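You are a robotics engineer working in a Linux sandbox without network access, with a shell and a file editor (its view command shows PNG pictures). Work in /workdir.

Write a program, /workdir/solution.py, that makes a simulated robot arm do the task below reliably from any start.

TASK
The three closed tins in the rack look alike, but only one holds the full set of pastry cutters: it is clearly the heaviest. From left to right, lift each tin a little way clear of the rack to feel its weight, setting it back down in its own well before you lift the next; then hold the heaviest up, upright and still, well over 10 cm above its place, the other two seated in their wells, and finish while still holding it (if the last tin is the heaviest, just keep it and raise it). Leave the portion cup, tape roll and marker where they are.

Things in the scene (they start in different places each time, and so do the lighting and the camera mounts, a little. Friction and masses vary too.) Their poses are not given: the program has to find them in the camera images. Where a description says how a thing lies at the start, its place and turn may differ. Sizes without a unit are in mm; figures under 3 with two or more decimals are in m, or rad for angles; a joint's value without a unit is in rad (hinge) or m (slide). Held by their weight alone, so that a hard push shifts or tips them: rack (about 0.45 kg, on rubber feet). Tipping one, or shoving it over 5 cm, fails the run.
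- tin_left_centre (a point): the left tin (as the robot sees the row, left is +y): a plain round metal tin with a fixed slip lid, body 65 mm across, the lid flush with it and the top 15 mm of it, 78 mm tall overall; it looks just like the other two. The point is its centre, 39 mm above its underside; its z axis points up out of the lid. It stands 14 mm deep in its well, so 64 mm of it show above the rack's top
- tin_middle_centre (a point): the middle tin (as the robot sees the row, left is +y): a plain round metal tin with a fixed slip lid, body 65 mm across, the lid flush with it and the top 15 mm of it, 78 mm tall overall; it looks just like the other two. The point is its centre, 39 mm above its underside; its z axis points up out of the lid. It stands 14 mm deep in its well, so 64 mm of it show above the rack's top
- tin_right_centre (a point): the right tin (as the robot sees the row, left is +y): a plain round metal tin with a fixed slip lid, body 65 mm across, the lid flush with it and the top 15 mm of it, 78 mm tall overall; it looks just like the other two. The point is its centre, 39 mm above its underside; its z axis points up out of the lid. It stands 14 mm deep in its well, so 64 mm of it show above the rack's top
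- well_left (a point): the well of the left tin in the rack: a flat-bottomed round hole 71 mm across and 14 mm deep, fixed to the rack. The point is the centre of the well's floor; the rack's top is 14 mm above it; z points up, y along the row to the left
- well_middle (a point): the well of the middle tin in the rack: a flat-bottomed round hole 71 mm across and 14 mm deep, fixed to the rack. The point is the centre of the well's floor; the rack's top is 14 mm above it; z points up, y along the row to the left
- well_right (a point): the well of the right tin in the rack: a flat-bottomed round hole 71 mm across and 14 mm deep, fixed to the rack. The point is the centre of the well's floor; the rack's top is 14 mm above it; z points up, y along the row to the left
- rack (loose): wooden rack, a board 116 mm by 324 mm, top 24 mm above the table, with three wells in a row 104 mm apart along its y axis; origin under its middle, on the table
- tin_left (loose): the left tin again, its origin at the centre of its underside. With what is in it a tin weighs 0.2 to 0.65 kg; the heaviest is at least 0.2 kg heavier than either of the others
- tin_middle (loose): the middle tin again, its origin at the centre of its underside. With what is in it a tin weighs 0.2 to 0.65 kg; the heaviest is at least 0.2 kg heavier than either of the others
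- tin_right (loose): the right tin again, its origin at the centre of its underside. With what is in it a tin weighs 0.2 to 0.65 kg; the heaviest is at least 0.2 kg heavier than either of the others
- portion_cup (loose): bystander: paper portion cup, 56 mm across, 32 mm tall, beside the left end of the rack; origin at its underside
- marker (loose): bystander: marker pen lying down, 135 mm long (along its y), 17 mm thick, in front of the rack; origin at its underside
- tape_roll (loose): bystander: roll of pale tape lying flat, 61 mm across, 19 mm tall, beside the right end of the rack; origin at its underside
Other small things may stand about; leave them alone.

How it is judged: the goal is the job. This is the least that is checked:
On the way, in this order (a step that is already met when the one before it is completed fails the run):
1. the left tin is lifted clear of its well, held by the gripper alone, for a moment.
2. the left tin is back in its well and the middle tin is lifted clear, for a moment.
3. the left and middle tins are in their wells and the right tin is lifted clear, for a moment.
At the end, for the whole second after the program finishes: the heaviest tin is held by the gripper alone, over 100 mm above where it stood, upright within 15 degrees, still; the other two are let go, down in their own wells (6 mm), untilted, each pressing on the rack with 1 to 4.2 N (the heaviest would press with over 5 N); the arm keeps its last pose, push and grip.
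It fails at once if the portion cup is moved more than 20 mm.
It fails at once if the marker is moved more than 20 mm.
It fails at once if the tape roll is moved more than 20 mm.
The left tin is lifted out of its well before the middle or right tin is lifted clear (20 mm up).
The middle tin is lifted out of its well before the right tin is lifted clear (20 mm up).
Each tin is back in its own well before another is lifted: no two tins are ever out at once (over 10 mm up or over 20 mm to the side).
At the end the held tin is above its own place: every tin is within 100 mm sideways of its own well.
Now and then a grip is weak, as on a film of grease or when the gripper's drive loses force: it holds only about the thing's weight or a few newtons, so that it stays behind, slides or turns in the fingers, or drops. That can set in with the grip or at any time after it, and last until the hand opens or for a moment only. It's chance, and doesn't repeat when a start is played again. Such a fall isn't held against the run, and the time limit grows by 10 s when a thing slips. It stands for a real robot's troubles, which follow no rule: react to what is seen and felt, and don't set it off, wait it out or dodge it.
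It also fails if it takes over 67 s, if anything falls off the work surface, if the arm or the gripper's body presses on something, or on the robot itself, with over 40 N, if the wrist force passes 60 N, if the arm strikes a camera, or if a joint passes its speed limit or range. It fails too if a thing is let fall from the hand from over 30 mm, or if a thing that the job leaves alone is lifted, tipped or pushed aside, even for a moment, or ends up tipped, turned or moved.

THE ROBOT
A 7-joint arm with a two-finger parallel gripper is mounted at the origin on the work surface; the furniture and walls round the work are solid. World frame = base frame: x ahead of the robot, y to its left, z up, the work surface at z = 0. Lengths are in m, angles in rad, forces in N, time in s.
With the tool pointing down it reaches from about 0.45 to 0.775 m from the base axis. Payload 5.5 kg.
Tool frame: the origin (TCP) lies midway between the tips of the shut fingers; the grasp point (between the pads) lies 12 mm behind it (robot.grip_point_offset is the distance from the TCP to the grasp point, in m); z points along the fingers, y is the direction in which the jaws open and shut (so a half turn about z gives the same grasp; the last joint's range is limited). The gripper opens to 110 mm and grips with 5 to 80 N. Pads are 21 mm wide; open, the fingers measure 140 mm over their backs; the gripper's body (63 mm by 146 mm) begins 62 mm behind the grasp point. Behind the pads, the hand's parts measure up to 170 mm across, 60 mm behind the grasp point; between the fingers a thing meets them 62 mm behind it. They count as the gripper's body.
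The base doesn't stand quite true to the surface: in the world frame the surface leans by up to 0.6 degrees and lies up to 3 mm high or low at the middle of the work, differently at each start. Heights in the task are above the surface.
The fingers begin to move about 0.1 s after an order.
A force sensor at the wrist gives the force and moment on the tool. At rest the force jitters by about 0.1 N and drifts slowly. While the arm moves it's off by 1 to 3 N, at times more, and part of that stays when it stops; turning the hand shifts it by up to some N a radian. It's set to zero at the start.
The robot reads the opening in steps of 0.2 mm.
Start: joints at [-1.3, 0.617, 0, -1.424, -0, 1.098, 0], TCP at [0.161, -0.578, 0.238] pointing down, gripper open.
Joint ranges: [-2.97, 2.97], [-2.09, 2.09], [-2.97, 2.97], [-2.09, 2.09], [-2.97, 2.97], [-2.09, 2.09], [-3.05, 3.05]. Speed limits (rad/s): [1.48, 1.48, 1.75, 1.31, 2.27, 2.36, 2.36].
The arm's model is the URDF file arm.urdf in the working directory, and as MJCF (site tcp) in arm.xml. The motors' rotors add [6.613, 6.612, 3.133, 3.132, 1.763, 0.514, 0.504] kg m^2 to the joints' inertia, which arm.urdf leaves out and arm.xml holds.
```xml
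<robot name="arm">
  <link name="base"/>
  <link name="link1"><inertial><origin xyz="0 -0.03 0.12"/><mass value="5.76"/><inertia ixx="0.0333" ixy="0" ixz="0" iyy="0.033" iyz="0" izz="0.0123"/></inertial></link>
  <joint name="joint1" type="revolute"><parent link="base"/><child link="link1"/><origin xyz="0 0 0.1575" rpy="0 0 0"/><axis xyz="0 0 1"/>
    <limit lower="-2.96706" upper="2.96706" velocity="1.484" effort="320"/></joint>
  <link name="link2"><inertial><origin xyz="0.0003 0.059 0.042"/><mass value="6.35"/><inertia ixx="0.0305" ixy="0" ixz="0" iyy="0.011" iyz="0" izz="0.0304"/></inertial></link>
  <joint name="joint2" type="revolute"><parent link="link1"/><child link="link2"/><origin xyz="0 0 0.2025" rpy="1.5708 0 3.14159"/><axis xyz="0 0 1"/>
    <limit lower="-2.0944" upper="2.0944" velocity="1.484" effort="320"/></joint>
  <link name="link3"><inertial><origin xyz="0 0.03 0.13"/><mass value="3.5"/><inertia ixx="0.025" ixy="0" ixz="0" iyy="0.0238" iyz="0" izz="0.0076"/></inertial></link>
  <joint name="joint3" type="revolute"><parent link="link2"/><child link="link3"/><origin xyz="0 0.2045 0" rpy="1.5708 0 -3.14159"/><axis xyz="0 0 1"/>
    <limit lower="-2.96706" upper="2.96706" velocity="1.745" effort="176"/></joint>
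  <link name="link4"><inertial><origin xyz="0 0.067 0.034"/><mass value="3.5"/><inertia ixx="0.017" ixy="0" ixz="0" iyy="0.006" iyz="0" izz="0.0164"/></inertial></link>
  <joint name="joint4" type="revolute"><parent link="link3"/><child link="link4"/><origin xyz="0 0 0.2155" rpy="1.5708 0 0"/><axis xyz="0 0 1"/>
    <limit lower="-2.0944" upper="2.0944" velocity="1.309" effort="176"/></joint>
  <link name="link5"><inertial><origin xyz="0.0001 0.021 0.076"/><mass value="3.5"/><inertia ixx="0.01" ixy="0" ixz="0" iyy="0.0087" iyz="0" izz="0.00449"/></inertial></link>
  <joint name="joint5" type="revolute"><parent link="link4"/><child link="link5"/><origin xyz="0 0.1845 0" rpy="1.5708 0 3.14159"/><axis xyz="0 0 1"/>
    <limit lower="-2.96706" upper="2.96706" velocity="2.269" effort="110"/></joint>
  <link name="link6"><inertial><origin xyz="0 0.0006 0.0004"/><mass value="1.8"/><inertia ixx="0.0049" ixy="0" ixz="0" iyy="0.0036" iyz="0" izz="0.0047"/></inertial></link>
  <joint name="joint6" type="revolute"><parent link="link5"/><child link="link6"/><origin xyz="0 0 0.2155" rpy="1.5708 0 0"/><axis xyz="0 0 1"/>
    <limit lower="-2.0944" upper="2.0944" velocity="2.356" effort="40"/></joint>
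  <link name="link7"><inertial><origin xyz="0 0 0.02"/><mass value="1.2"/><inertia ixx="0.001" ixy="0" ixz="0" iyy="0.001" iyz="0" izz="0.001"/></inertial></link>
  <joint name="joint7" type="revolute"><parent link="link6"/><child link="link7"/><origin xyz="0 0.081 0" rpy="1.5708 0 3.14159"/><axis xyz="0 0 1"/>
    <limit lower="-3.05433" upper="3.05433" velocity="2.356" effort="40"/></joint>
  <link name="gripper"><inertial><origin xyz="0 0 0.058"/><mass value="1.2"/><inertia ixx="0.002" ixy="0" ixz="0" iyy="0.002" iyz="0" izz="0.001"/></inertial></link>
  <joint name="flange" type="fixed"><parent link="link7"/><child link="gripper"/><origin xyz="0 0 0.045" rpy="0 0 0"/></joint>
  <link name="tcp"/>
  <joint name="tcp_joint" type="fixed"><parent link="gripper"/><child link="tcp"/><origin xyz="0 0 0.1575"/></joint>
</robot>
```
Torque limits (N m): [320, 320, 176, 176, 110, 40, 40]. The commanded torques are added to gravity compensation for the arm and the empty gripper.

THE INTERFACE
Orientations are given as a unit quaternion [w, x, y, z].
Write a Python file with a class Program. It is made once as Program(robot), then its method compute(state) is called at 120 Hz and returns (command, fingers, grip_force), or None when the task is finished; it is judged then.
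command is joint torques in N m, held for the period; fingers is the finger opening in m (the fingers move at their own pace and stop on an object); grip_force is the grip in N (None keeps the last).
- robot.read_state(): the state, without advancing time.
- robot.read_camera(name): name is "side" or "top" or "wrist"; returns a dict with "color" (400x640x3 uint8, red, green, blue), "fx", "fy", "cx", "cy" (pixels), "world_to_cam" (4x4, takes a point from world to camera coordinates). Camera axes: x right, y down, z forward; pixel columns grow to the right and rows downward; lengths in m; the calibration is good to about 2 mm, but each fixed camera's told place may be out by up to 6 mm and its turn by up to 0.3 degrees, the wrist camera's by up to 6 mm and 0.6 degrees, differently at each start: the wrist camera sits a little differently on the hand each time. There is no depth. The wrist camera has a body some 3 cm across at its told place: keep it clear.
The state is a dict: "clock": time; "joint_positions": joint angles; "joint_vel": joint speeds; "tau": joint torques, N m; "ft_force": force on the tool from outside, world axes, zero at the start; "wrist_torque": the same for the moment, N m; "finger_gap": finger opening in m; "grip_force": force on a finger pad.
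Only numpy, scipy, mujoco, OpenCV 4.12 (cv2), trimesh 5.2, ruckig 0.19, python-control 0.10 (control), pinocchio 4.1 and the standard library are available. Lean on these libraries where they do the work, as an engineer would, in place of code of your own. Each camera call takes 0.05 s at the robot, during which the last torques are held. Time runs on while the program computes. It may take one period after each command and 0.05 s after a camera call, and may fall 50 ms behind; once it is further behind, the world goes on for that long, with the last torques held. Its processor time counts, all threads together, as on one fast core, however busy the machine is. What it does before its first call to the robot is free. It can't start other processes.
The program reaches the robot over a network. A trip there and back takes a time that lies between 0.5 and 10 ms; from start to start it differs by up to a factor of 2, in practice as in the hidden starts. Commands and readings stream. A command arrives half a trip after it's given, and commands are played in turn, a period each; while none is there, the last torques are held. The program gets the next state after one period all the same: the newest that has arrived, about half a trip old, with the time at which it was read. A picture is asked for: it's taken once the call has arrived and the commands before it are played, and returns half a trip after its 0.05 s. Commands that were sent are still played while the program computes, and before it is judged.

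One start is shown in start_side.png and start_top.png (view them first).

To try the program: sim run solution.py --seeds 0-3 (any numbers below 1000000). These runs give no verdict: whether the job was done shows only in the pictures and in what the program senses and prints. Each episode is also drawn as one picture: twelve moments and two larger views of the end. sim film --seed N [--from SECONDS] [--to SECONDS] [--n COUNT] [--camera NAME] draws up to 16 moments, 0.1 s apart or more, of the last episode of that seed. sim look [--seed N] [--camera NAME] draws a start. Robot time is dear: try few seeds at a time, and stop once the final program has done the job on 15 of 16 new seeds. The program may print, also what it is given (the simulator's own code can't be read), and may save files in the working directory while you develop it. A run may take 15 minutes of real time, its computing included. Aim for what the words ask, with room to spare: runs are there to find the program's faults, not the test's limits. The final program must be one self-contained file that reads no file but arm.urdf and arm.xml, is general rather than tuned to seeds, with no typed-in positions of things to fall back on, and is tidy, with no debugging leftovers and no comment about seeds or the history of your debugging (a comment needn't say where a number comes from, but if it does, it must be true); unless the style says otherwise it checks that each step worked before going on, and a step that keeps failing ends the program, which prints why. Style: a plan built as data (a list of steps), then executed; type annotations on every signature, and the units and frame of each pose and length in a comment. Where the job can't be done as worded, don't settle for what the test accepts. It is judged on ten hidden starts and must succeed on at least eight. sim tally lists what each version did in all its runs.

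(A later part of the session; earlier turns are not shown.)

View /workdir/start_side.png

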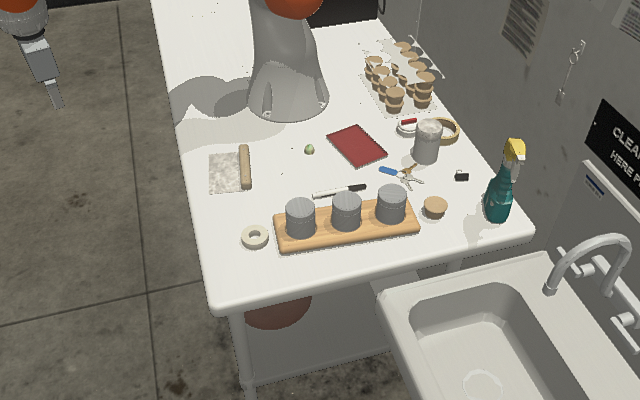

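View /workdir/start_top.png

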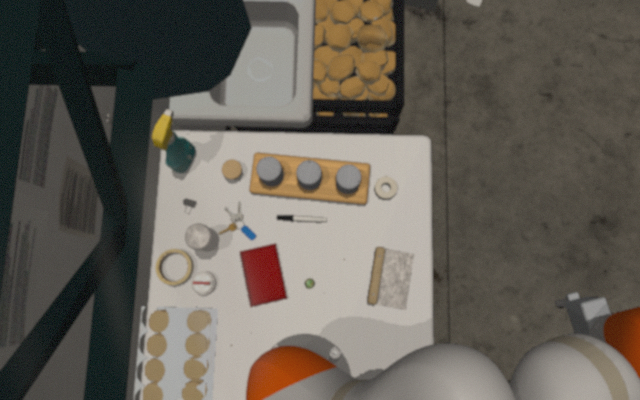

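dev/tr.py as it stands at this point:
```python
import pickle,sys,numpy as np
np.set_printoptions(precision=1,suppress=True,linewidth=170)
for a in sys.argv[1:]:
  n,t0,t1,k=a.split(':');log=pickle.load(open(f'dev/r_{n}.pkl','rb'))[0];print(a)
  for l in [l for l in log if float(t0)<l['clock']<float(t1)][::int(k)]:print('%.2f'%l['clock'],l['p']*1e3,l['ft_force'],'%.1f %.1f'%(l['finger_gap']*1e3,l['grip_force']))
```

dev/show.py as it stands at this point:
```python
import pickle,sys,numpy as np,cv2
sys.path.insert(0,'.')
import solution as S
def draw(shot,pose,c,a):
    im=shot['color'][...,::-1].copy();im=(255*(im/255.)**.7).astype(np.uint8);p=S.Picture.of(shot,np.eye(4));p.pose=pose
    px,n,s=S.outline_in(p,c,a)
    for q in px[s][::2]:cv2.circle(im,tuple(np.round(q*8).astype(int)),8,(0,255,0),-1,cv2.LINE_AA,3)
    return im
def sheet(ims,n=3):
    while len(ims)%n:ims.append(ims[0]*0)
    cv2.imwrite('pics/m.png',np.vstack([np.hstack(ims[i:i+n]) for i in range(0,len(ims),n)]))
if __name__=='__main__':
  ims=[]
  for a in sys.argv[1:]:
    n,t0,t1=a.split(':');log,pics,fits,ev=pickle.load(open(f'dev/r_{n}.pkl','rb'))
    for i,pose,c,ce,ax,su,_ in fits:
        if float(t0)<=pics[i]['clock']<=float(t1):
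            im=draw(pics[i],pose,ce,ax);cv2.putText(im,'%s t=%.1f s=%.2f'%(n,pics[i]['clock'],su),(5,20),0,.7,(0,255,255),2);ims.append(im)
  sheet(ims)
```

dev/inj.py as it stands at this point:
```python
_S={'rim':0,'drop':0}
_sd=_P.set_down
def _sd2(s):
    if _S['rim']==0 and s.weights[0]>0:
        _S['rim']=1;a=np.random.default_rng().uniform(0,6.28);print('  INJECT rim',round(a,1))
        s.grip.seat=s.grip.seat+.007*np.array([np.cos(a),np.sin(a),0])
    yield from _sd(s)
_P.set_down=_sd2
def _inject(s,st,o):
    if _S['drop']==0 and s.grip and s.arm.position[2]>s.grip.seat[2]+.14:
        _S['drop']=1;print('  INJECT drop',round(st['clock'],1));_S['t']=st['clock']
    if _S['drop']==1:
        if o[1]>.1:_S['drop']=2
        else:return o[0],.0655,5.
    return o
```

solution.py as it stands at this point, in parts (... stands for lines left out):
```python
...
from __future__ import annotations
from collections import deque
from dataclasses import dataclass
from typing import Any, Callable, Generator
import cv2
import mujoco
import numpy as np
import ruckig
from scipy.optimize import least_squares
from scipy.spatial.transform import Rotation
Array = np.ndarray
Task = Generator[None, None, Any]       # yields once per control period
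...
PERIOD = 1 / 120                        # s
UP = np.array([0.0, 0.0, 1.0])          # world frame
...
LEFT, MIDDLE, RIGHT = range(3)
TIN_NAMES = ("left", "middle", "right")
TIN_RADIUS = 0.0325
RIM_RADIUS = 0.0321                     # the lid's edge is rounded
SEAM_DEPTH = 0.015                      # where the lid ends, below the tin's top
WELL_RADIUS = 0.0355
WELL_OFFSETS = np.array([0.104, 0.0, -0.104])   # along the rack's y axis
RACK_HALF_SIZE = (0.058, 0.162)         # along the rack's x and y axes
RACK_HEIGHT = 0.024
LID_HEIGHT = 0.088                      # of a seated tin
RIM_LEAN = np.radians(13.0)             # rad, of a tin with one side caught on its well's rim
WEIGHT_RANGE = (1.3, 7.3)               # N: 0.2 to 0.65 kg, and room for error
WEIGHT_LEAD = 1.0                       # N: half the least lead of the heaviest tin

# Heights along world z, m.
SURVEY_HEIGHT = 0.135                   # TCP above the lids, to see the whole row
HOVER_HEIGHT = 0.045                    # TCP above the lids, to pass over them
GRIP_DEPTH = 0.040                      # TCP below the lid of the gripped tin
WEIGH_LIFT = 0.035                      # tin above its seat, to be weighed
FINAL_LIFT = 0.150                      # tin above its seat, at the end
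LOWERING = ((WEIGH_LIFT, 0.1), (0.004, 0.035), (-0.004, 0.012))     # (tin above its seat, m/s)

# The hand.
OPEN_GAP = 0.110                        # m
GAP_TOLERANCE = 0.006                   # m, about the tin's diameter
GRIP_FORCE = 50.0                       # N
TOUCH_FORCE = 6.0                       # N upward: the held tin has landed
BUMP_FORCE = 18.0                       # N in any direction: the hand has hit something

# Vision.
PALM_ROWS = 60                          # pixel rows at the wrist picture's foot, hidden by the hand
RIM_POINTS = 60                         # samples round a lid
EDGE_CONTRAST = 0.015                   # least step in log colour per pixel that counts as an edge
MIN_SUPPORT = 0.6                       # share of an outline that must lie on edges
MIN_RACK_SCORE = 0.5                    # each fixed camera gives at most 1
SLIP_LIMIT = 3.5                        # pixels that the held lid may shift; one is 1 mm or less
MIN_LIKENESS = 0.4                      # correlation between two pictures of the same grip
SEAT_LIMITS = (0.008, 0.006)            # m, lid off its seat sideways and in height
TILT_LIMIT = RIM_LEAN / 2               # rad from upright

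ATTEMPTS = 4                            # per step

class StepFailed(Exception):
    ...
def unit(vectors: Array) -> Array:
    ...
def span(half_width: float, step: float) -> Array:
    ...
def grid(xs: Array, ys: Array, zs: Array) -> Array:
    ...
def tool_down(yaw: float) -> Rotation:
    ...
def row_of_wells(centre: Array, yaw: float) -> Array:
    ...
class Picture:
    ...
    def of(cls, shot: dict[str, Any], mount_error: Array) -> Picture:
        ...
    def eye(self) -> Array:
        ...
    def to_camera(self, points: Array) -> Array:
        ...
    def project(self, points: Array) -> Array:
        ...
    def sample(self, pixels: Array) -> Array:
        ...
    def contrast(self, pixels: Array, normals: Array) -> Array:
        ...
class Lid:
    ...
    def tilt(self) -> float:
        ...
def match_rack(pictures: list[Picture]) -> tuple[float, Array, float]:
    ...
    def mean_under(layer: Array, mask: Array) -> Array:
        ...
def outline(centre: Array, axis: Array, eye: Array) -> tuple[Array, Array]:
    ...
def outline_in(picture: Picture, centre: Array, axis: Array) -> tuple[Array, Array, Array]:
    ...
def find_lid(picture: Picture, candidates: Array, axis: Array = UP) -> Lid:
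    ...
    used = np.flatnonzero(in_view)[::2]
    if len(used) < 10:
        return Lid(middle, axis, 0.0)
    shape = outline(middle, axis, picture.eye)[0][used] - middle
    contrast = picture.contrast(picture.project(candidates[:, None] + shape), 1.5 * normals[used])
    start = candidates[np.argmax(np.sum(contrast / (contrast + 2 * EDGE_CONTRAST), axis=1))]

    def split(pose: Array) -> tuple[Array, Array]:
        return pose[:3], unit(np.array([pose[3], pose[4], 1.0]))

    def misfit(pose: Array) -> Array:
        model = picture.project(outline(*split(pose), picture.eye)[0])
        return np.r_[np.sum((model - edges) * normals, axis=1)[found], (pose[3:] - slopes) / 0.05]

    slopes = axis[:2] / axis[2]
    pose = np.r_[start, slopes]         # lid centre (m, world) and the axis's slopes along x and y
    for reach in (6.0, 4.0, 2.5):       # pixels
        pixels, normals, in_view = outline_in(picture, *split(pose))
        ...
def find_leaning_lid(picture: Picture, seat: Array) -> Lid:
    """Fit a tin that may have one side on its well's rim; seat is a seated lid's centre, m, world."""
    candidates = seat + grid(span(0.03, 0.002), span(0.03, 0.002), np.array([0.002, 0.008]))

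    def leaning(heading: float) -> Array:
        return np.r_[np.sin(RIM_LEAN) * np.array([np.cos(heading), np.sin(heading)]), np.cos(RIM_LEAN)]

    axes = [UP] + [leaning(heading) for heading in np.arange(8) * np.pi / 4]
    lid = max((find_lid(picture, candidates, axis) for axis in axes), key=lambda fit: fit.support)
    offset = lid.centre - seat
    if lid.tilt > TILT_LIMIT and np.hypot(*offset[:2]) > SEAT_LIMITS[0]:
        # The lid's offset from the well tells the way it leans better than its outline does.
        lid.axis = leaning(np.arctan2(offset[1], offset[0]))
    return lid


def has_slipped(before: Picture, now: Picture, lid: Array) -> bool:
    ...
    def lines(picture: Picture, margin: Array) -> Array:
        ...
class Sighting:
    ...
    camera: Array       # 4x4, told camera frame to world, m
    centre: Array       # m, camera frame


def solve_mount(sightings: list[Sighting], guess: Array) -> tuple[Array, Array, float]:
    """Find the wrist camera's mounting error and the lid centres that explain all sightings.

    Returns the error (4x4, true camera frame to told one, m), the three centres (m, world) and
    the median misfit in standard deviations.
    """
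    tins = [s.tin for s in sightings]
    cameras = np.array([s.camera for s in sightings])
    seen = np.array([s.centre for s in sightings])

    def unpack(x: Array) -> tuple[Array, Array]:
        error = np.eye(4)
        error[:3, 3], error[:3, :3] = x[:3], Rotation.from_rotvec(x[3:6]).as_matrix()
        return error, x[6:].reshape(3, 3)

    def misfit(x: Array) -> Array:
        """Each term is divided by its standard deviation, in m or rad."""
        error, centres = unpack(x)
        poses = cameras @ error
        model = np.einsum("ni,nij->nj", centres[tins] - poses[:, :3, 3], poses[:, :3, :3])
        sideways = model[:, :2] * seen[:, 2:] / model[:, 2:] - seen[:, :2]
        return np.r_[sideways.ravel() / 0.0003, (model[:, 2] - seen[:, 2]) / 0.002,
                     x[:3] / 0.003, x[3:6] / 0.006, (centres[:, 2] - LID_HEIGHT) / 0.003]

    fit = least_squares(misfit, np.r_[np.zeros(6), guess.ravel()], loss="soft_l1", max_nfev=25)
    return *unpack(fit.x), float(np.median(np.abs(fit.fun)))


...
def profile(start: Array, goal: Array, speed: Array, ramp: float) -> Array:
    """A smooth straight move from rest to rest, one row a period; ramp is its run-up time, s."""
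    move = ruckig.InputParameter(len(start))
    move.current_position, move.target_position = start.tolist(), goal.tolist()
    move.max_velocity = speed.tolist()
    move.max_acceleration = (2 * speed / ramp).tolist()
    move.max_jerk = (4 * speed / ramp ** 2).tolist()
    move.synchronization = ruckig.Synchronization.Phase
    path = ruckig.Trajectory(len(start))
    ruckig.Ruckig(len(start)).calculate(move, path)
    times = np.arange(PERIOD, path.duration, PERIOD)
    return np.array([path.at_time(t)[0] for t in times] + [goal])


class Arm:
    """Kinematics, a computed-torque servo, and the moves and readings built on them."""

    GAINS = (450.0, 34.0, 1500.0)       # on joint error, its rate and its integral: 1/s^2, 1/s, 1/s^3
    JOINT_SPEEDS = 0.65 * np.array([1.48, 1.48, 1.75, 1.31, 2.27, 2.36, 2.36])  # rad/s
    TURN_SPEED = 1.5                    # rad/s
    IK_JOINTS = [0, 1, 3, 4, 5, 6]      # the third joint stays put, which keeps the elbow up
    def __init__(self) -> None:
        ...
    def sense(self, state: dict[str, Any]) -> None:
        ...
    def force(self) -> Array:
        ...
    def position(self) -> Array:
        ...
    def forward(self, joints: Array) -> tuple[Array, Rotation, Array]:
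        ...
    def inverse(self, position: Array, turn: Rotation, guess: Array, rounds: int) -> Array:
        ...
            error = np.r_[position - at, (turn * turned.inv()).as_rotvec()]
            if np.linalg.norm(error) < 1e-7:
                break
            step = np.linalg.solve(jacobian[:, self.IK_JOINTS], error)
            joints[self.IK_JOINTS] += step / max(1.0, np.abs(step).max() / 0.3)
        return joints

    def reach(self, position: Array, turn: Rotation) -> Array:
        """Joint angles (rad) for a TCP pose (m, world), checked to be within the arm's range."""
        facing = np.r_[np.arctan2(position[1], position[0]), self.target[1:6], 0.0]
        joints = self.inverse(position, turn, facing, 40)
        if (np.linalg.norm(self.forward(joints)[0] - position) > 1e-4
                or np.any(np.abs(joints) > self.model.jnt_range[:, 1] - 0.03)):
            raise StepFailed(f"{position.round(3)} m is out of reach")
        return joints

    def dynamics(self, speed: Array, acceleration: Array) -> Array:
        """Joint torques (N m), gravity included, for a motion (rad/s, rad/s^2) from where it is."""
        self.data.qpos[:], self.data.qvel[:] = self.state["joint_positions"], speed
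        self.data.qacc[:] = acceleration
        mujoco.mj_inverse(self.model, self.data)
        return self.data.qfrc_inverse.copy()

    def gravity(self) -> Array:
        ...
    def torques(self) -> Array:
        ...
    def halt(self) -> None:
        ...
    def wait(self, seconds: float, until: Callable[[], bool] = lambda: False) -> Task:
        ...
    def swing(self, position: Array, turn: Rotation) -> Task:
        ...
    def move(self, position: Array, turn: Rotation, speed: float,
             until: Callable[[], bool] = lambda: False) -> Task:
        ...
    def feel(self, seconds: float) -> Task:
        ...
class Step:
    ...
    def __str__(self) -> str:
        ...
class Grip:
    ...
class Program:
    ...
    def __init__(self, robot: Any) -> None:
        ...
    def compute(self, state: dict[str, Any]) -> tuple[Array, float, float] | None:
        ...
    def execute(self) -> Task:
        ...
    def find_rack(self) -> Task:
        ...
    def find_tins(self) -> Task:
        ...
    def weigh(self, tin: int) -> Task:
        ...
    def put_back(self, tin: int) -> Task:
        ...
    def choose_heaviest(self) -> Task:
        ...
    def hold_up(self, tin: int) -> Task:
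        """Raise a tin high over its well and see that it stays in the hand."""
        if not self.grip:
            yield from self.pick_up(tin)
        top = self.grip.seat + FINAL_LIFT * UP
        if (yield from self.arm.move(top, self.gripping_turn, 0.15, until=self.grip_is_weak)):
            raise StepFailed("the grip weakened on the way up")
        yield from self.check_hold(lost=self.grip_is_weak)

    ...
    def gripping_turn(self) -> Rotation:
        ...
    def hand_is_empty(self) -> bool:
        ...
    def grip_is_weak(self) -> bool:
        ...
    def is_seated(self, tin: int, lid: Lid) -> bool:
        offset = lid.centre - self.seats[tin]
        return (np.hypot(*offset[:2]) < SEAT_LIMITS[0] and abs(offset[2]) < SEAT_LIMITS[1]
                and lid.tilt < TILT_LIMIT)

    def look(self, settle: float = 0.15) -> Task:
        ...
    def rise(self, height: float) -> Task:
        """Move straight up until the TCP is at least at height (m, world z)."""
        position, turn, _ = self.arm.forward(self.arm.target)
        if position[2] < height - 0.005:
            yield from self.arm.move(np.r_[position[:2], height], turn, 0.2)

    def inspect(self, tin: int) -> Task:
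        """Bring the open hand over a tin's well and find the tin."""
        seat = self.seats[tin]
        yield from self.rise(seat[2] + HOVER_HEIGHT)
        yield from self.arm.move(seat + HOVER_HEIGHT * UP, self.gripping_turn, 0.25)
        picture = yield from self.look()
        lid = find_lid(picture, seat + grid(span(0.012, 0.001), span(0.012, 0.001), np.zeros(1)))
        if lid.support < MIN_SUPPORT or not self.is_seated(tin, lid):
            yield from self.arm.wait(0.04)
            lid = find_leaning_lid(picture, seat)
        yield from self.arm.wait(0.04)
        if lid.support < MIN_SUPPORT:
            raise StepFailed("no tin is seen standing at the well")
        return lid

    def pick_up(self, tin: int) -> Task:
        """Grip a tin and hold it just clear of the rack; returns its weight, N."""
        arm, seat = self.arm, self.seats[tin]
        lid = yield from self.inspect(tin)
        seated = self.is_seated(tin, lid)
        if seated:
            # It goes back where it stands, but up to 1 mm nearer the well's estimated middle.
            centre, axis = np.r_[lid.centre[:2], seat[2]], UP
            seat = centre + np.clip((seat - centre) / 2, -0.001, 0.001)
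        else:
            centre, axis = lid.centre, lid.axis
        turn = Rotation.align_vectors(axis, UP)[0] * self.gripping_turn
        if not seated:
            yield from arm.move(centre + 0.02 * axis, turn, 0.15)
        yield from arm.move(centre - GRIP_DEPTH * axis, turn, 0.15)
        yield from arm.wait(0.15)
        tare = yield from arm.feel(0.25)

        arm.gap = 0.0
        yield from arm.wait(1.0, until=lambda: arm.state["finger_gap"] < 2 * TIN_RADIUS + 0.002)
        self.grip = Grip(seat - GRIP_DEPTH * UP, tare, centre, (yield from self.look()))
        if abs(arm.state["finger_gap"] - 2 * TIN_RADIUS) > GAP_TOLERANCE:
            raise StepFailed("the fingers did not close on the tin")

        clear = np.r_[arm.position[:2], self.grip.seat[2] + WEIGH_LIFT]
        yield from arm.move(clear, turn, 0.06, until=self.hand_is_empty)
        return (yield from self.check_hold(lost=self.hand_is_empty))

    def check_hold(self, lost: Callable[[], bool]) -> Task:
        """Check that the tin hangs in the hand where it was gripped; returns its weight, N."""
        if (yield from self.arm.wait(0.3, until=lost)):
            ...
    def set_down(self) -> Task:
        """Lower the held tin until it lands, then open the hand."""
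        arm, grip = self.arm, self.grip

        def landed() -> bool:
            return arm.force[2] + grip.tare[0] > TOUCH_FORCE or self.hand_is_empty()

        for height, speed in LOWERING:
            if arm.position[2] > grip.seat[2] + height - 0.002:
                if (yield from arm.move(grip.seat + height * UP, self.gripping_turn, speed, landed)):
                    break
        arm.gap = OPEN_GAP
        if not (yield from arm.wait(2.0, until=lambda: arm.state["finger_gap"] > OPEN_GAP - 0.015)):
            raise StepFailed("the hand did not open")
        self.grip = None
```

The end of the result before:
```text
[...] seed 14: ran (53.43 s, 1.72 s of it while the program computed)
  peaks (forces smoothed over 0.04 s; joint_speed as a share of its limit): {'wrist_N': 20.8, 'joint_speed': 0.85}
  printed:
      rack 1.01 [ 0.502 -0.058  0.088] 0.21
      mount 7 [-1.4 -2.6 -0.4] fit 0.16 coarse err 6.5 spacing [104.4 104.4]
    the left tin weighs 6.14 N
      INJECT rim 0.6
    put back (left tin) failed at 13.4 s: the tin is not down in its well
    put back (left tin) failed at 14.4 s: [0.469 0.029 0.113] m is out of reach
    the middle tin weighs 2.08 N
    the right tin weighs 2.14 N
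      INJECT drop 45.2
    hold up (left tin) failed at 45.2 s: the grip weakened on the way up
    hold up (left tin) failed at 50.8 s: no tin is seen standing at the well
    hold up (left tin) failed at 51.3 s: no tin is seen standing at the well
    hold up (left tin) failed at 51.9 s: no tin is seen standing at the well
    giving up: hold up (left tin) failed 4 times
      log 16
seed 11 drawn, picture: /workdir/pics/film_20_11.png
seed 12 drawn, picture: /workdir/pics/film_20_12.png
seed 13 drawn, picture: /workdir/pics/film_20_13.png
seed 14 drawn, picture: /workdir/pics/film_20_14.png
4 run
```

```bash
cd /workdir; python dev/tr.py 14:43.8:49.5:20; python - <<'E'
import pickle,sys,numpy as np;sys.path.insert(0,'dev')
from show import *
ims=[]
for n in(14,15,16):
  pics=pickle.load(open(f'dev/r_{n}.pkl','rb'))[1];ims.append(pics[-1]['color'][...,::-1])
sheet(ims)
E
sim film --seed 11 --from 43.7 --to 49.7 --n 12 --camera wrist
```

View /workdir/pics/m.png

```text
14:43.8:49.5:20
43.81 [524.3 -80.7 180.6] [-2.  -0.5 -3.7] 63.2 49.9
43.98 [524.2 -80.7 189.5] [-1.5 -0.5 -3.7] 64.1 1.4
44.14 [524.5 -80.8 186.5] [-0.5  0.4  0.6] 65.5 0.0
44.31 [524.4 -80.7 175. ] [-0.7 -1.   3. ] 65.5 0.0
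44.48 [524.3 -80.7 158.6] [-0.6  0.1 -0.1] 65.5 0.0
44.64 [524.3 -80.7 141.9] [-1.3  0.3  1.7] 65.5 0.0
44.81 [524.2 -80.7 125.2] [0.1 0.9 0.2] 65.5 0.0
44.98 [524.2 -80.7 108.5] [-0.4 -0.3  0.7] 65.5 0.0
45.14 [524.2 -80.7  92.4] [-0.1  0.4  0.4] 65.5 0.0
45.31 [524.2 -80.7  83.3] [-0.6 -0.4 -0. ] 65.5 0.0
45.48 [524.2 -80.7  82.3] [-0.4 -0.4 -0.3] 65.5 0.0
45.64 [524.2 -80.7  81.1] [-0.3 -0.3  0.5] 65.5 0.0
45.81 [524.2 -80.7  76.4] [-0.  -0.1 -0.1] 65.5 0.0
45.98 [524.2 -80.7  70.7] [-0.3 -0.2  0. ] 65.5 0.0
46.14 [524.2 -80.7  64.8] [-0.2 -0.5  0.9] 65.5 0.0
46.31 [524.2 -80.7  59. ] [-0.3 -0.4  0.9] 65.5 0.0
46.48 [524.2 -80.7  53.7] [-0.4 -0.4 -0.2] 65.5 0.0
46.64 [524.2 -80.7  51.5] [-0.2 -0.2  0.3] 65.5 0.0
46.81 [524.2 -80.7  51.3] [-0.2 -0.1  0.5] 65.5 0.0
46.98 [524.2 -80.7  50.6] [-0.6 -0.4  0.6] 65.5 0.0
47.14 [524.2 -80.7  48.8] [-0.7 -0.   0.4] 65.5 0.0
47.31 [524.2 -80.7  46.9] [-0.7 -0.2  0.6] 65.5 0.0
47.48 [524.2 -80.7  44.9] [-1.4  0.2  0.5] 65.5 0.0
47.64 [524.2 -80.7  43.6] [-0.7  0.3  0. ] 65.5 0.0
47.81 [524.2 -80.7  43.3] [-0.5  0.1  0.2] 65.5 0.0
47.98 [524.2 -80.7  43.3] [-0.4  0.1  0.5] 79.7 0.0
48.14 [524.2 -80.7  44.7] [-0.6  0.7 -2.3] 108.9 0.0
48.31 [524.3 -80.7  61.5] [-1.3 -2.3  0.7] 110.0 0.0
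48.48 [524.3 -80.8  93.2] [-0.2  0.   0.1] 110.0 0.0
48.64 [524.3 -80.7 122.2] [-0.8  0.1  3. ] 110.0 0.0
48.81 [524.2 -80.7 131.9] [-1.  -0.   1.1] 110.0 0.0
48.98 [523.8 -80.7 132.5] [-1.4 -0.3  0.4] 110.0 0.0
49.14 [523.9 -80.7 132.5] [-0.7  0.   0.5] 110.0 0.0
picture: /workdir/pics/part_0_11.png
```

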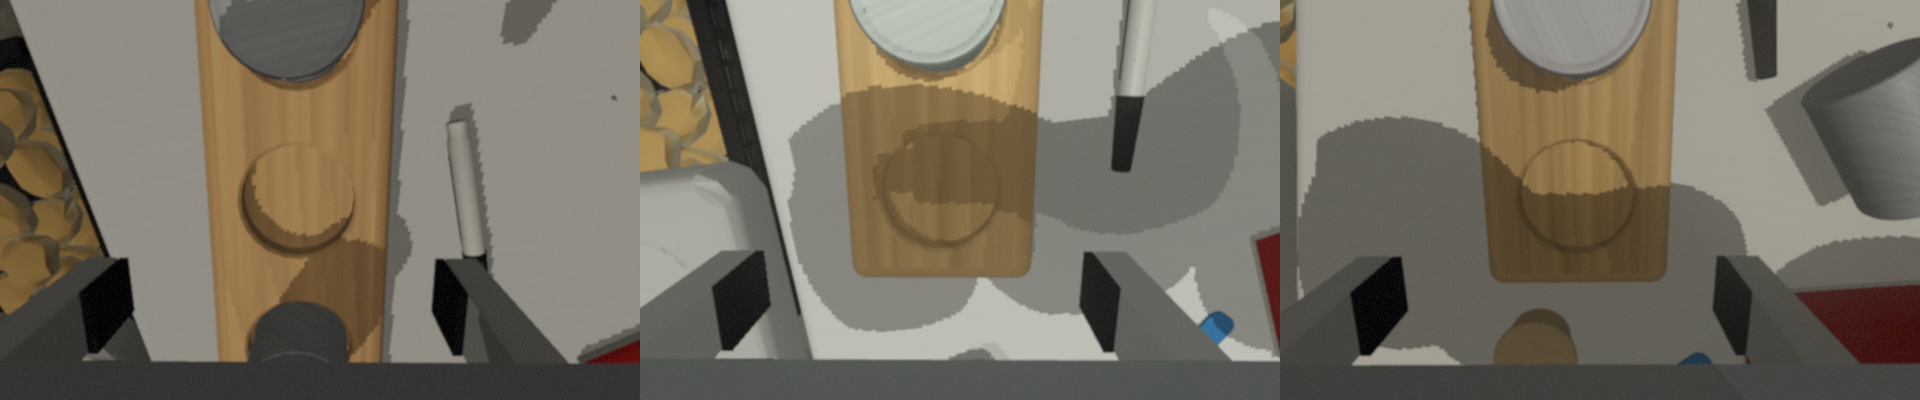

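```bash
cd /workdir; sim film --seed 11 --from 43.9 --to 45.0 --n 12 --camera wrist; python dev/tr.py 14:43.85:44.25:2
```

View /workdir/pics/part_1_11.png

```text
picture: /workdir/pics/part_1_11.png
14:43.85:44.25:2
43.86 [524.2 -80.7 186.7] [-2.1 -0.5 -3.5] 63.2 49.9
43.88 [524.2 -80.7 188.5] [-1.6 -0.3 -4.2] 63.7 5.1
43.89 [524.3 -80.7 189.9] [-0.4  0.1  7.7] 63.7 5.3
43.91 [524.2 -80.7 190.3] [-2.3 -0.2 -3.2] 63.7 5.4
43.92 [524.2 -80.7 190.4] [ 0.7 -0.3 -0.6] 63.7 5.4
43.94 [524.2 -80.7 190.2] [-1.6 -0.2 -4.4] 63.7 5.4
43.96 [524.2 -80.7 189.9] [-0.3 -0.4 -4.7] 63.7 5.4
43.98 [524.2 -80.7 189.5] [-1.5 -0.5 -3.7] 64.1 1.4
43.99 [524.2 -80.7 189.2] [-2.  -0.3 -2. ] 64.4 0.9
44.01 [524.2 -80.7 189. ] [-0.7 -0.1 -2.5] 64.8 1.3
44.02 [524.2 -80.7 188.7] [-0.8  0.1 -1.9] 64.9 0.8
44.04 [524.3 -80.7 188.5] [-0.8  0.4 -0.3] 65.1 0.1
44.06 [524.3 -80.7 188.3] [-0.8  0.2  0.3] 65.3 0.0
44.08 [524.4 -80.7 188.1] [-0.5 -0.1  0. ] 65.3 0.0
44.09 [524.4 -80.7 187.8] [-0.2  0.3  0.9] 65.3 0.0
44.11 [524.4 -80.7 187.5] [-0.6  0.4  0.8] 65.5 0.0
44.12 [524.5 -80.7 187. ] [-0.4  0.2  0.3] 65.5 0.0
44.14 [524.5 -80.8 186.5] [-0.5  0.4  0.6] 65.5 0.0
44.16 [524.5 -80.8 185.9] [-0.6  0.4  0.6] 65.5 0.0
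44.17 [524.5 -80.8 185.1] [-0.6 -0.3  0.7] 65.5 0.0
44.19 [524.5 -80.8 184.2] [-0.8 -0.6  1.3] 65.5 0.0
44.21 [524.5 -80.8 183.2] [ 0.2 -0.2  1.3] 65.5 0.0
44.23 [524.5 -80.8 182. ] [ 0.4 -0.2  1.8] 65.5 0.0
44.24 [524.5 -80.8 180.8] [-0.7 -0.7  1.5] 65.5 0.0
```

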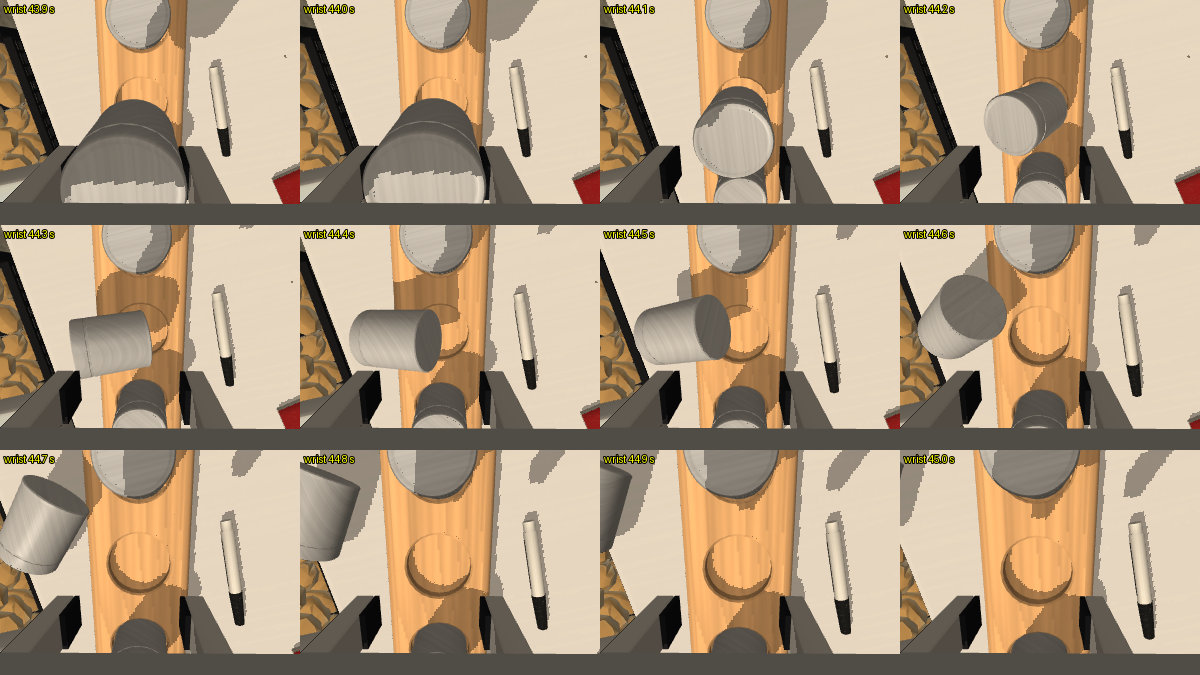

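```bash
cd /workdir; python - <<'E'
exec(open('dev/ed.py').read())
rep("FINAL_LIFT = 0.150 ","FINAL_LIFT = 0.140 ")
rep("SLIP_LIMIT = 3.5 ","SLIP_LIMIT = 2.5 ")
rep("TURN_SPEED = 1.5 ","TURN_SPEED = 0.4 ")
between('    def reach(','    def dynamics','''    def solve(self, position: Array, turn: Rotation) -> Array | None:
        """Joint angles (rad) for a TCP pose (m, world), or None if it is out of the arm's range."""
        facing = np.r_[np.arctan2(position[1], position[0]), self.target[1:6], 0.0]
        joints = self.inverse(position, turn, facing, 40)
        if (np.linalg.norm(self.forward(joints)[0] - position) > 1e-4
                or np.any(np.abs(joints) > self.model.jnt_range[:, 1] - 0.03)):
            return None
        return joints

    def reach(self, position: Array, turn: Rotation) -> Array:
        """Joint angles (rad) for a TCP pose (m, world) that the step cannot do without."""
        joints = self.solve(position, turn)
        if joints is None:
            raise StepFailed(f"{position.round(3)} m is out of reach")
        return joints

''')
between('    def pick_up','        yield from arm.wait(0.15)\n        tare','''    def turn_along(self, lid: Lid) -> Rotation:
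        """Tool to world for gripping a leaning tin, as near along its axis as the arm can reach."""
        lean = Rotation.align_vectors(lid.axis, UP)[0]
        for share in (1.0, 0.75, 0.5, 0.25):
            turn = lean ** share * self.gripping_turn
            if all(self.arm.solve(lid.centre + height * lid.axis, turn) is not None
                   for height in (APPROACH_HEIGHT, -GRIP_DEPTH)):
                return turn
        return self.gripping_turn

    def pick_up(self, tin: int) -> Task:
        """Grip a tin and hold it just clear of the rack; returns its weight, N."""
        arm, seat = self.arm, self.seats[tin]
        lid = yield from self.inspect(tin)
        if self.is_seated(tin, lid):
            centre, axis, turn = np.r_[lid.centre[:2], seat[2]], UP, self.gripping_turn
            # It goes back where it stands, but up to 1 mm nearer the well's estimated middle.
            seat = centre + np.clip((seat - centre) / 2, -0.001, 0.001)
        else:
            centre, axis, turn = lid.centre, lid.axis, self.turn_along(lid)
            yield from arm.move(centre + APPROACH_HEIGHT * axis, turn, HANDLING_SPEED)
        yield from arm.move(centre - GRIP_DEPTH * axis, turn, HANDLING_SPEED)
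''')
rep("GRIP_DEPTH = 0.040 ","APPROACH_HEIGHT = 0.020                 # TCP above the lid of a leaning tin, along its axis\nGRIP_DEPTH = 0.040 ")
rep('''LOWERING = ((WEIGH_LIFT, 0.1), (0.004, 0.035), (-0.004, 0.012))     # (tin above its seat, m/s)
''','''
# Speeds of the TCP, m/s.
TRAVEL_SPEED = 0.22
HANDLING_SPEED = 0.15
LIFTING_SPEED = 0.06
LOWERING = ((WEIGH_LIFT, 0.1), (0.004, 0.035), (-0.004, 0.012))     # (to m above the seat, speed)
''')
rep("turn, 0.06, until=self.hand_is_empty)","turn, LIFTING_SPEED, until=self.hand_is_empty)")
rep("height], turn, 0.2)","height], turn, TRAVEL_SPEED)")
rep("self.gripping_turn, 0.25)","self.gripping_turn, TRAVEL_SPEED)")
rep("self.gripping_turn, 0.15, until=self.grip_is_weak)","self.gripping_turn, HANDLING_SPEED, self.grip_is_weak)")
rep('''        lid = find_lid(picture, seat + grid(span(0.012, 0.001), span(0.012, 0.001), np.zeros(1)))
''','''        offsets = grid(span(0.012, 0.001), span(0.012, 0.001), np.zeros(1))     # m, world
        lid = find_lid(picture, seat + offsets)
''')
rep('''    candidates = seat + grid(span(0.03, 0.002), span(0.03, 0.002), np.array([0.002, 0.008]))

    def leaning(heading: float) -> Array:
''','''    offsets = grid(span(0.03, 0.002), span(0.03, 0.002), np.array([0.002, 0.008]))      # m, world

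    def leaning(heading: float) -> Array:
        """The axis (world) of a tin that leans toward heading, rad about world z."""
''')
rep("find_lid(picture, candidates, axis) for axis in axes), key=lambda fit: fit.support)","find_lid(picture, seat + offsets, axis) for axis in axes),\n              key=lambda fit: fit.support)")
rep('''        yield from arm.wait(1.0, until=lambda: arm.state["finger_gap"] < 2 * TIN_RADIUS + 0.002)
''','''        yield from arm.wait(1.0, until=lambda: arm.state["grip_force"] > GRIP_FORCE / 2)
''')
rep('''        clear = np.r_[arm.position[:2], self.grip.seat[2] + WEIGH_LIFT]
''','''        clear = np.r_[arm.position[:2], self.grip.seat[2] + WEIGH_LIFT]     # TCP; m, world
''')
rep('''        top = self.grip.seat + FINAL_LIFT * UP
''','''        top = self.grip.seat + FINAL_LIFT * UP      # TCP; m, world
''')
rep("if position[2] < height - 0.005:","if position[2] < height - HEIGHT_SLACK:")
rep("grip.seat[2] + height - 0.002:","grip.seat[2] + height - HEIGHT_SLACK:")
rep("\n\n# Speeds of the TCP","\nHEIGHT_SLACK = 0.002                    # this near a height counts as being there\n\n# Speeds of the TCP")
rep("OPEN_GAP - 0.015)):","RELEASE_GAP)):")
rep("GAP_TOLERANCE = 0.006 ","RELEASE_GAP = 0.095                     # m, wide enough to leave a tin\nGAP_TOLERANCE = 0.006 ")
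rep('''        """Grip a tin and hold''','''        """Grip a tin and hold''')
rep('''        arm, seat = self.arm, self.seats[tin]
''','''        arm, seat = self.arm, self.seats[tin]       # seat and centre are lid centres; m, world
''')
rep('''        seat = self.seats[tin]
''','''        seat = self.seats[tin]      # m, world
''')
rep('''        offset = lid.centre - self.seats[tin]
''','''        offset = lid.centre - self.seats[tin]       # m, world
''')
rep('''    offset = lid.centre - seat
''','''    offset = lid.centre - seat      # m, world
''')
rep('''    def unpack(x: Array) -> tuple[Array, Array]:
''','''    def unpack(x: Array) -> tuple[Array, Array]:
        """The mounting error (4x4, m, camera frame) and the lid centres (m, world)."""
''')
rep('''    def split(pose: Array) -> tuple[Array, Array]:
''','''    def split(pose: Array) -> tuple[Array, Array]:
        """The lid's centre (m) and axis, world."""
''')
rep('''    def misfit(pose: Array) -> Array:
''','''    def misfit(pose: Array) -> Array:
        """Pixels from the outline to the edges, then two terms that keep the axis near its start."""
''')
rep('''    Returns the error (4x4, true camera frame to told one, m), the three centres (m, world) and
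    the median misfit in standard deviations.''','''    guess holds the three centres roughly (m, world). Returns the error (4x4, true camera frame to
    told one, m), the three centres (m, world) and the median misfit in standard deviations.''')
rep('''    """A smooth straight move from rest to rest, one row a period; ramp is its run-up time, s."""''','''    """A smooth straight move from rest to rest, one row a period, in the units and frame of start.

    speed is the limit for each coordinate, per second; ramp is the run-up time, s.
    """''')
save()
E
sed -n '/^class Program/,$p' solution.py; awk 'length>102' solution.py; python -c "
import solution as S,numpy as np
print((S.Rotation.from_rotvec([.2,0,0])**.5*S.tool_down(0)).as_matrix().round(2))"
cat > dev/inj.py <<'E'
_S={'rim':0}
_sd=_P.set_down
def _sd2(s):
    if _S['rim']==0 and s.weights[0]>0:
        _S['rim']=1;a=0.3;print('  INJECT rim',round(a,1))
        s.grip.seat=s.grip.seat+.007*np.array([np.cos(a),np.sin(a),0])
    yield from _sd(s)
_P.set_down=_sd2
E
python dev/mk.py dev/faults.py dev/inj.py && sim run dev/faults.py --seeds 14
```

```text
class Program:
    """Executes the plan, one control period at a time."""

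    def __init__(self, robot: Any) -> None:
        self.robot = robot
        self.arm = Arm()
        self.mount_error = np.eye(4)        # wrist camera, true frame to told one, m
        self.rack_yaw = 0.0                 # rad about world z
        self.seats = np.zeros((3, 3))       # lid centres of tins centred in their wells; m, world
        self.weights = np.zeros(3)          # N
        self.grip: Grip | None = None
        self.plan = deque([
            Step(Program.find_rack),
            Step(Program.find_tins),
            Step(Program.weigh, LEFT),
            Step(Program.put_back, LEFT),
            Step(Program.weigh, MIDDLE),
            Step(Program.put_back, MIDDLE),
            Step(Program.weigh, RIGHT),
            Step(Program.choose_heaviest),  # appends the closing steps
        ])
        self.execution = self.execute()

    def compute(self, state: dict[str, Any]) -> tuple[Array, float, float] | None:
        self.arm.sense(state)
        try:
            next(self.execution)
        except StopIteration:
            return None
        return self.arm.torques(), self.arm.gap, GRIP_FORCE

    def execute(self) -> Task:
        """Run the plan. After a failure the hand is freed and the step is tried again."""
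        while self.plan:
            step = self.plan.popleft()
            for attempt in range(ATTEMPTS):
                try:
                    if attempt and self.grip:
                        yield from self.set_down()
                    yield from step.action(self, *([] if step.tin is None else [step.tin]))
                    break
                except StepFailed as failure:
                    print(f"{step} failed at {self.arm.state['clock']:.1f} s: {failure}")
                    yield from self.arm.wait(0.1)
            else:
                print(f"giving up: {step} failed {ATTEMPTS} times")
                return
        print("done: holding the heaviest tin")

    # Steps.

    def find_rack(self) -> Task:
        """Locate the rack roughly with the fixed cameras."""
        yield
        pictures = [Picture.of(self.robot.read_camera(name), np.eye(4)) for name in ("top", "side")]
        score, centre, self.rack_yaw = match_rack(pictures)
        if score < MIN_RACK_SCORE:
            raise StepFailed("the fixed cameras show no rack")
        self.seats = row_of_wells(centre, self.rack_yaw)
        yield from self.arm.wait(0.05)
        self.arm.halt()     # it may have drifted during the search

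    def find_tins(self) -> Task:
        """Look at the tins from three sides, to place them and to calibrate the wrist camera."""
        views = [(MIDDLE, SURVEY_HEIGHT, np.pi / 2, (LEFT, MIDDLE, RIGHT)),     # over which tin,
                 (MIDDLE, SURVEY_HEIGHT, 0.0, (LEFT, MIDDLE, RIGHT)),           # how high (m),
                 (LEFT, HOVER_HEIGHT, -np.pi / 2, (LEFT,))]                     # yaw (rad, rack)
        offsets = grid(span(0.024, 0.0015), span(0.024, 0.0015), span(0.008, 0.008))    # m, world
        sightings = []
        if self.arm.position[2] < LID_HEIGHT + 0.8 * SURVEY_HEIGHT:
            yield from self.rise(LID_HEIGHT + SURVEY_HEIGHT)
        for over, height, yaw, tins in views:
            yield from self.arm.swing(self.seats[over] + height * UP, tool_down(self.rack_yaw + yaw))
            picture = yield from self.look()
            for tin in tins:
                lid = find_lid(picture, self.seats[tin] + offsets)
                if lid.support > MIN_SUPPORT:
                    sightings.append(Sighting(tin, picture.pose, picture.to_camera(lid.centre)))
                yield from self.arm.wait(0.04)
        if {s.tin for s in sightings} != {LEFT, MIDDLE, RIGHT} or len(sightings) < 5:
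            raise StepFailed("the wrist camera does not show all three tins")
        mount_error, centres, misfit = solve_mount(sightings, self.seats)
        row = centres[LEFT] - centres[RIGHT]
        yaw = float(np.arctan2(-row[0], row[1]))
        seats = row_of_wells(centres.mean(axis=0), yaw)
        if misfit > 2.0 or np.abs(seats - centres).max() > SEAT_LIMITS[0]:
            raise StepFailed("the views of the tins disagree")
        self.mount_error, self.rack_yaw, self.seats = mount_error, yaw, seats
        yield from self.arm.wait(0.05)

    def weigh(self, tin: int) -> Task:
        """Lift a tin clear of the rack and note its weight."""
        self.weights[tin] = yield from self.pick_up(tin)
        print(f"the {TIN_NAMES[tin]} tin weighs {self.weights[tin]:.2f} N")

    def put_back(self, tin: int) -> Task:
        """Leave a tin seated in its well, taking it up again if it is not."""
        if not self.grip and not self.is_seated(tin, (yield from self.inspect(tin))):
            yield from self.pick_up(tin)
        if self.grip:
            yield from self.set_down()
            if not self.is_seated(tin, (yield from self.inspect(tin))):
                raise StepFailed("the tin is not down in its well")

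    def choose_heaviest(self) -> Task:
        """Complete the plan from the weights."""
        _, second, heaviest = np.argsort(self.weights).tolist()
        if self.weights[heaviest] - self.weights[second] < WEIGHT_LEAD:
            raise StepFailed(f"no tin is clearly the heaviest: {self.weights.round(2)} N")
        if heaviest != RIGHT:
            self.plan.append(Step(Program.put_back, RIGHT))
        self.plan.append(Step(Program.hold_up, heaviest))
        yield

    def hold_up(self, tin: int) -> Task:
        """Raise a tin high over its well and see that it stays in the hand."""
        if not self.grip:
            yield from self.pick_up(tin)
        top = self.grip.seat + FINAL_LIFT * UP      # TCP; m, world
        if (yield from self.arm.move(top, self.gripping_turn, HANDLING_SPEED, self.grip_is_weak)):
            raise StepFailed("the grip weakened on the way up")
        yield from self.check_hold(lost=self.grip_is_weak)

    # Parts of steps.

    @property
    def gripping_turn(self) -> Rotation:
        """Tool to world: jaws across the row, the wrist camera on the right."""
        return tool_down(self.rack_yaw - np.pi / 2)

    def hand_is_empty(self) -> bool:
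        return self.arm.state["finger_gap"] < 2 * TIN_RADIUS - GAP_TOLERANCE

    def grip_is_weak(self) -> bool:
        return self.hand_is_empty() or self.arm.state["grip_force"] < 0.6 * GRIP_FORCE

    def is_seated(self, tin: int, lid: Lid) -> bool:
        offset = lid.centre - self.seats[tin]       # m, world
        return (np.hypot(*offset[:2]) < SEAT_LIMITS[0] and abs(offset[2]) < SEAT_LIMITS[1]
                and lid.tilt < TILT_LIMIT)

    def look(self, settle: float = 0.15) -> Task:
        """Let the arm settle (s) and take a wrist picture."""
        yield from self.arm.wait(settle)
        return Picture.of(self.robot.read_camera("wrist"), self.mount_error)

    def rise(self, height: float) -> Task:
        """Move straight up until the TCP is at least at height (m, world z)."""
        position, turn, _ = self.arm.forward(self.arm.target)
        if position[2] < height - HEIGHT_SLACK:
            yield from self.arm.move(np.r_[position[:2], height], turn, TRAVEL_SPEED)

    def inspect(self, tin: int) -> Task:
        """Bring the open hand over a tin's well and find the tin."""
        seat = self.seats[tin]      # m, world
        yield from self.rise(seat[2] + HOVER_HEIGHT)
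        yield from self.arm.move(seat + HOVER_HEIGHT * UP, self.gripping_turn, TRAVEL_SPEED)
        picture = yield from self.look()
        offsets = grid(span(0.012, 0.001), span(0.012, 0.001), np.zeros(1))     # m, world
        lid = find_lid(picture, seat + offsets)
        if lid.support < MIN_SUPPORT or not self.is_seated(tin, lid):
            yield from self.arm.wait(0.04)
            lid = find_leaning_lid(picture, seat)
        yield from self.arm.wait(0.04)
        if lid.support < MIN_SUPPORT:
            raise StepFailed("no tin is seen standing at the well")
        return lid

    def turn_along(self, lid: Lid) -> Rotation:
        """Tool to world for gripping a leaning tin, as near along its axis as the arm can reach."""
        lean = Rotation.align_vectors(lid.axis, UP)[0]
        for share in (1.0, 0.75, 0.5, 0.25):
            turn = lean ** share * self.gripping_turn
            if all(self.arm.solve(lid.centre + height * lid.axis, turn) is not None
                   for height in (APPROACH_HEIGHT, -GRIP_DEPTH)):
                return turn
        return self.gripping_turn

    def pick_up(self, tin: int) -> Task:
        """Grip a tin and hold it just clear of the rack; returns its weight, N."""
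        arm, seat = self.arm, self.seats[tin]       # seat and centre are lid centres; m, world
        lid = yield from self.inspect(tin)
        if self.is_seated(tin, lid):
            centre, axis, turn = np.r_[lid.centre[:2], seat[2]], UP, self.gripping_turn
            # It goes back where it stands, but up to 1 mm nearer the well's estimated middle.
            seat = centre + np.clip((seat - centre) / 2, -0.001, 0.001)
        else:
            centre, axis, turn = lid.centre, lid.axis, self.turn_along(lid)
            yield from arm.move(centre + APPROACH_HEIGHT * axis, turn, HANDLING_SPEED)
        yield from arm.move(centre - GRIP_DEPTH * axis, turn, HANDLING_SPEED)
        yield from arm.wait(0.15)
        tare = yield from arm.feel(0.25)

        arm.gap = 0.0
        yield from arm.wait(1.0, until=lambda: arm.state["grip_force"] > GRIP_FORCE / 2)
        self.grip = Grip(seat - GRIP_DEPTH * UP, tare, centre, (yield from self.look()))
        if abs(arm.state["finger_gap"] - 2 * TIN_RADIUS) > GAP_TOLERANCE:
            raise StepFailed("the fingers did not close on the tin")

        clear = np.r_[arm.position[:2], self.grip.seat[2] + WEIGH_LIFT]     # TCP; m, world
        yield from arm.move(clear, turn, LIFTING_SPEED, until=self.hand_is_empty)
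        return (yield from self.check_hold(lost=self.hand_is_empty))

    def check_hold(self, lost: Callable[[], bool]) -> Task:
        """Check that the tin hangs in the hand where it was gripped; returns its weight, N."""
        if (yield from self.arm.wait(0.3, until=lost)):
            raise StepFailed("the grip gave way")
        by_wrist, by_joints = (yield from self.arm.feel(0.35)) - self.grip.tare
        weight = 0.25 * by_wrist + 0.75 * by_joints     # the wrist sensor's zero wanders more
        picture = yield from self.look(0.0)
        yield
        if lost():
            raise StepFailed("the grip gave way")
        if has_slipped(self.grip.picture, picture, self.grip.lid):
            raise StepFailed("the tin slipped in the fingers")
        if not WEIGHT_RANGE[0] < weight < WEIGHT_RANGE[1]:
            raise StepFailed(f"a load of {weight:.1f} N is not that of a tin")
        return float(weight)

    def set_down(self) -> Task:
        """Lower the held tin until it lands, then open the hand."""
        arm, grip = self.arm, self.grip

        def landed() -> bool:
            return arm.force[2] + grip.tare[0] > TOUCH_FORCE or self.hand_is_empty()

        for height, speed in LOWERING:
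            if arm.position[2] > grip.seat[2] + height - HEIGHT_SLACK:
                if (yield from arm.move(grip.seat + height * UP, self.gripping_turn, speed, landed)):
                    break
        arm.gap = OPEN_GAP
        if not (yield from arm.wait(2.0, until=lambda: arm.state["finger_gap"] > RELEASE_GAP)):
            raise StepFailed("the hand did not open")
        self.grip = None
        return np.r_[np.sin(RIM_LEAN) * np.array([np.cos(heading), np.sin(heading)]), np.cos(RIM_LEAN)]
        patch = cv2.getRectSubPix(picture.log_rgb[..., 1], size.tolist(), ((edge + seam) / 2).tolist())
[[-1.   0.   0. ]
 [ 0.   1.   0.1]
 [-0.   0.1 -1. ]]
seed 14: ran (39.5 s, 1.71 s of it while the program computed)
  peaks (forces smoothed over 0.04 s; joint_speed as a share of its limit): {'wrist_N': 18.34, 'joint_speed': 0.65}
  printed:
      rack 1.01 [ 0.502 -0.058  0.088] 0.21
      mount 7 [-1.4 -2.7 -0.4] fit 0.14 coarse err 6.6 spacing [104.5 104.3]
    the left tin weighs 6.19 N
      INJECT rim 0.3
    put back (left tin) failed at 13.6 s: the tin is not down in its well
    put back (left tin) failed at 21.7 s: the tin is not down in its well
    put back (left tin) failed at 29.9 s: the tin is not down in its well
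    put back (left tin) failed at 38.0 s: the tin is not down in its well
    giving up: put back (left tin) failed 4 times
      log 17
seed 14 drawn, picture: /workdir/pics/film_21_14.png
1 run
```

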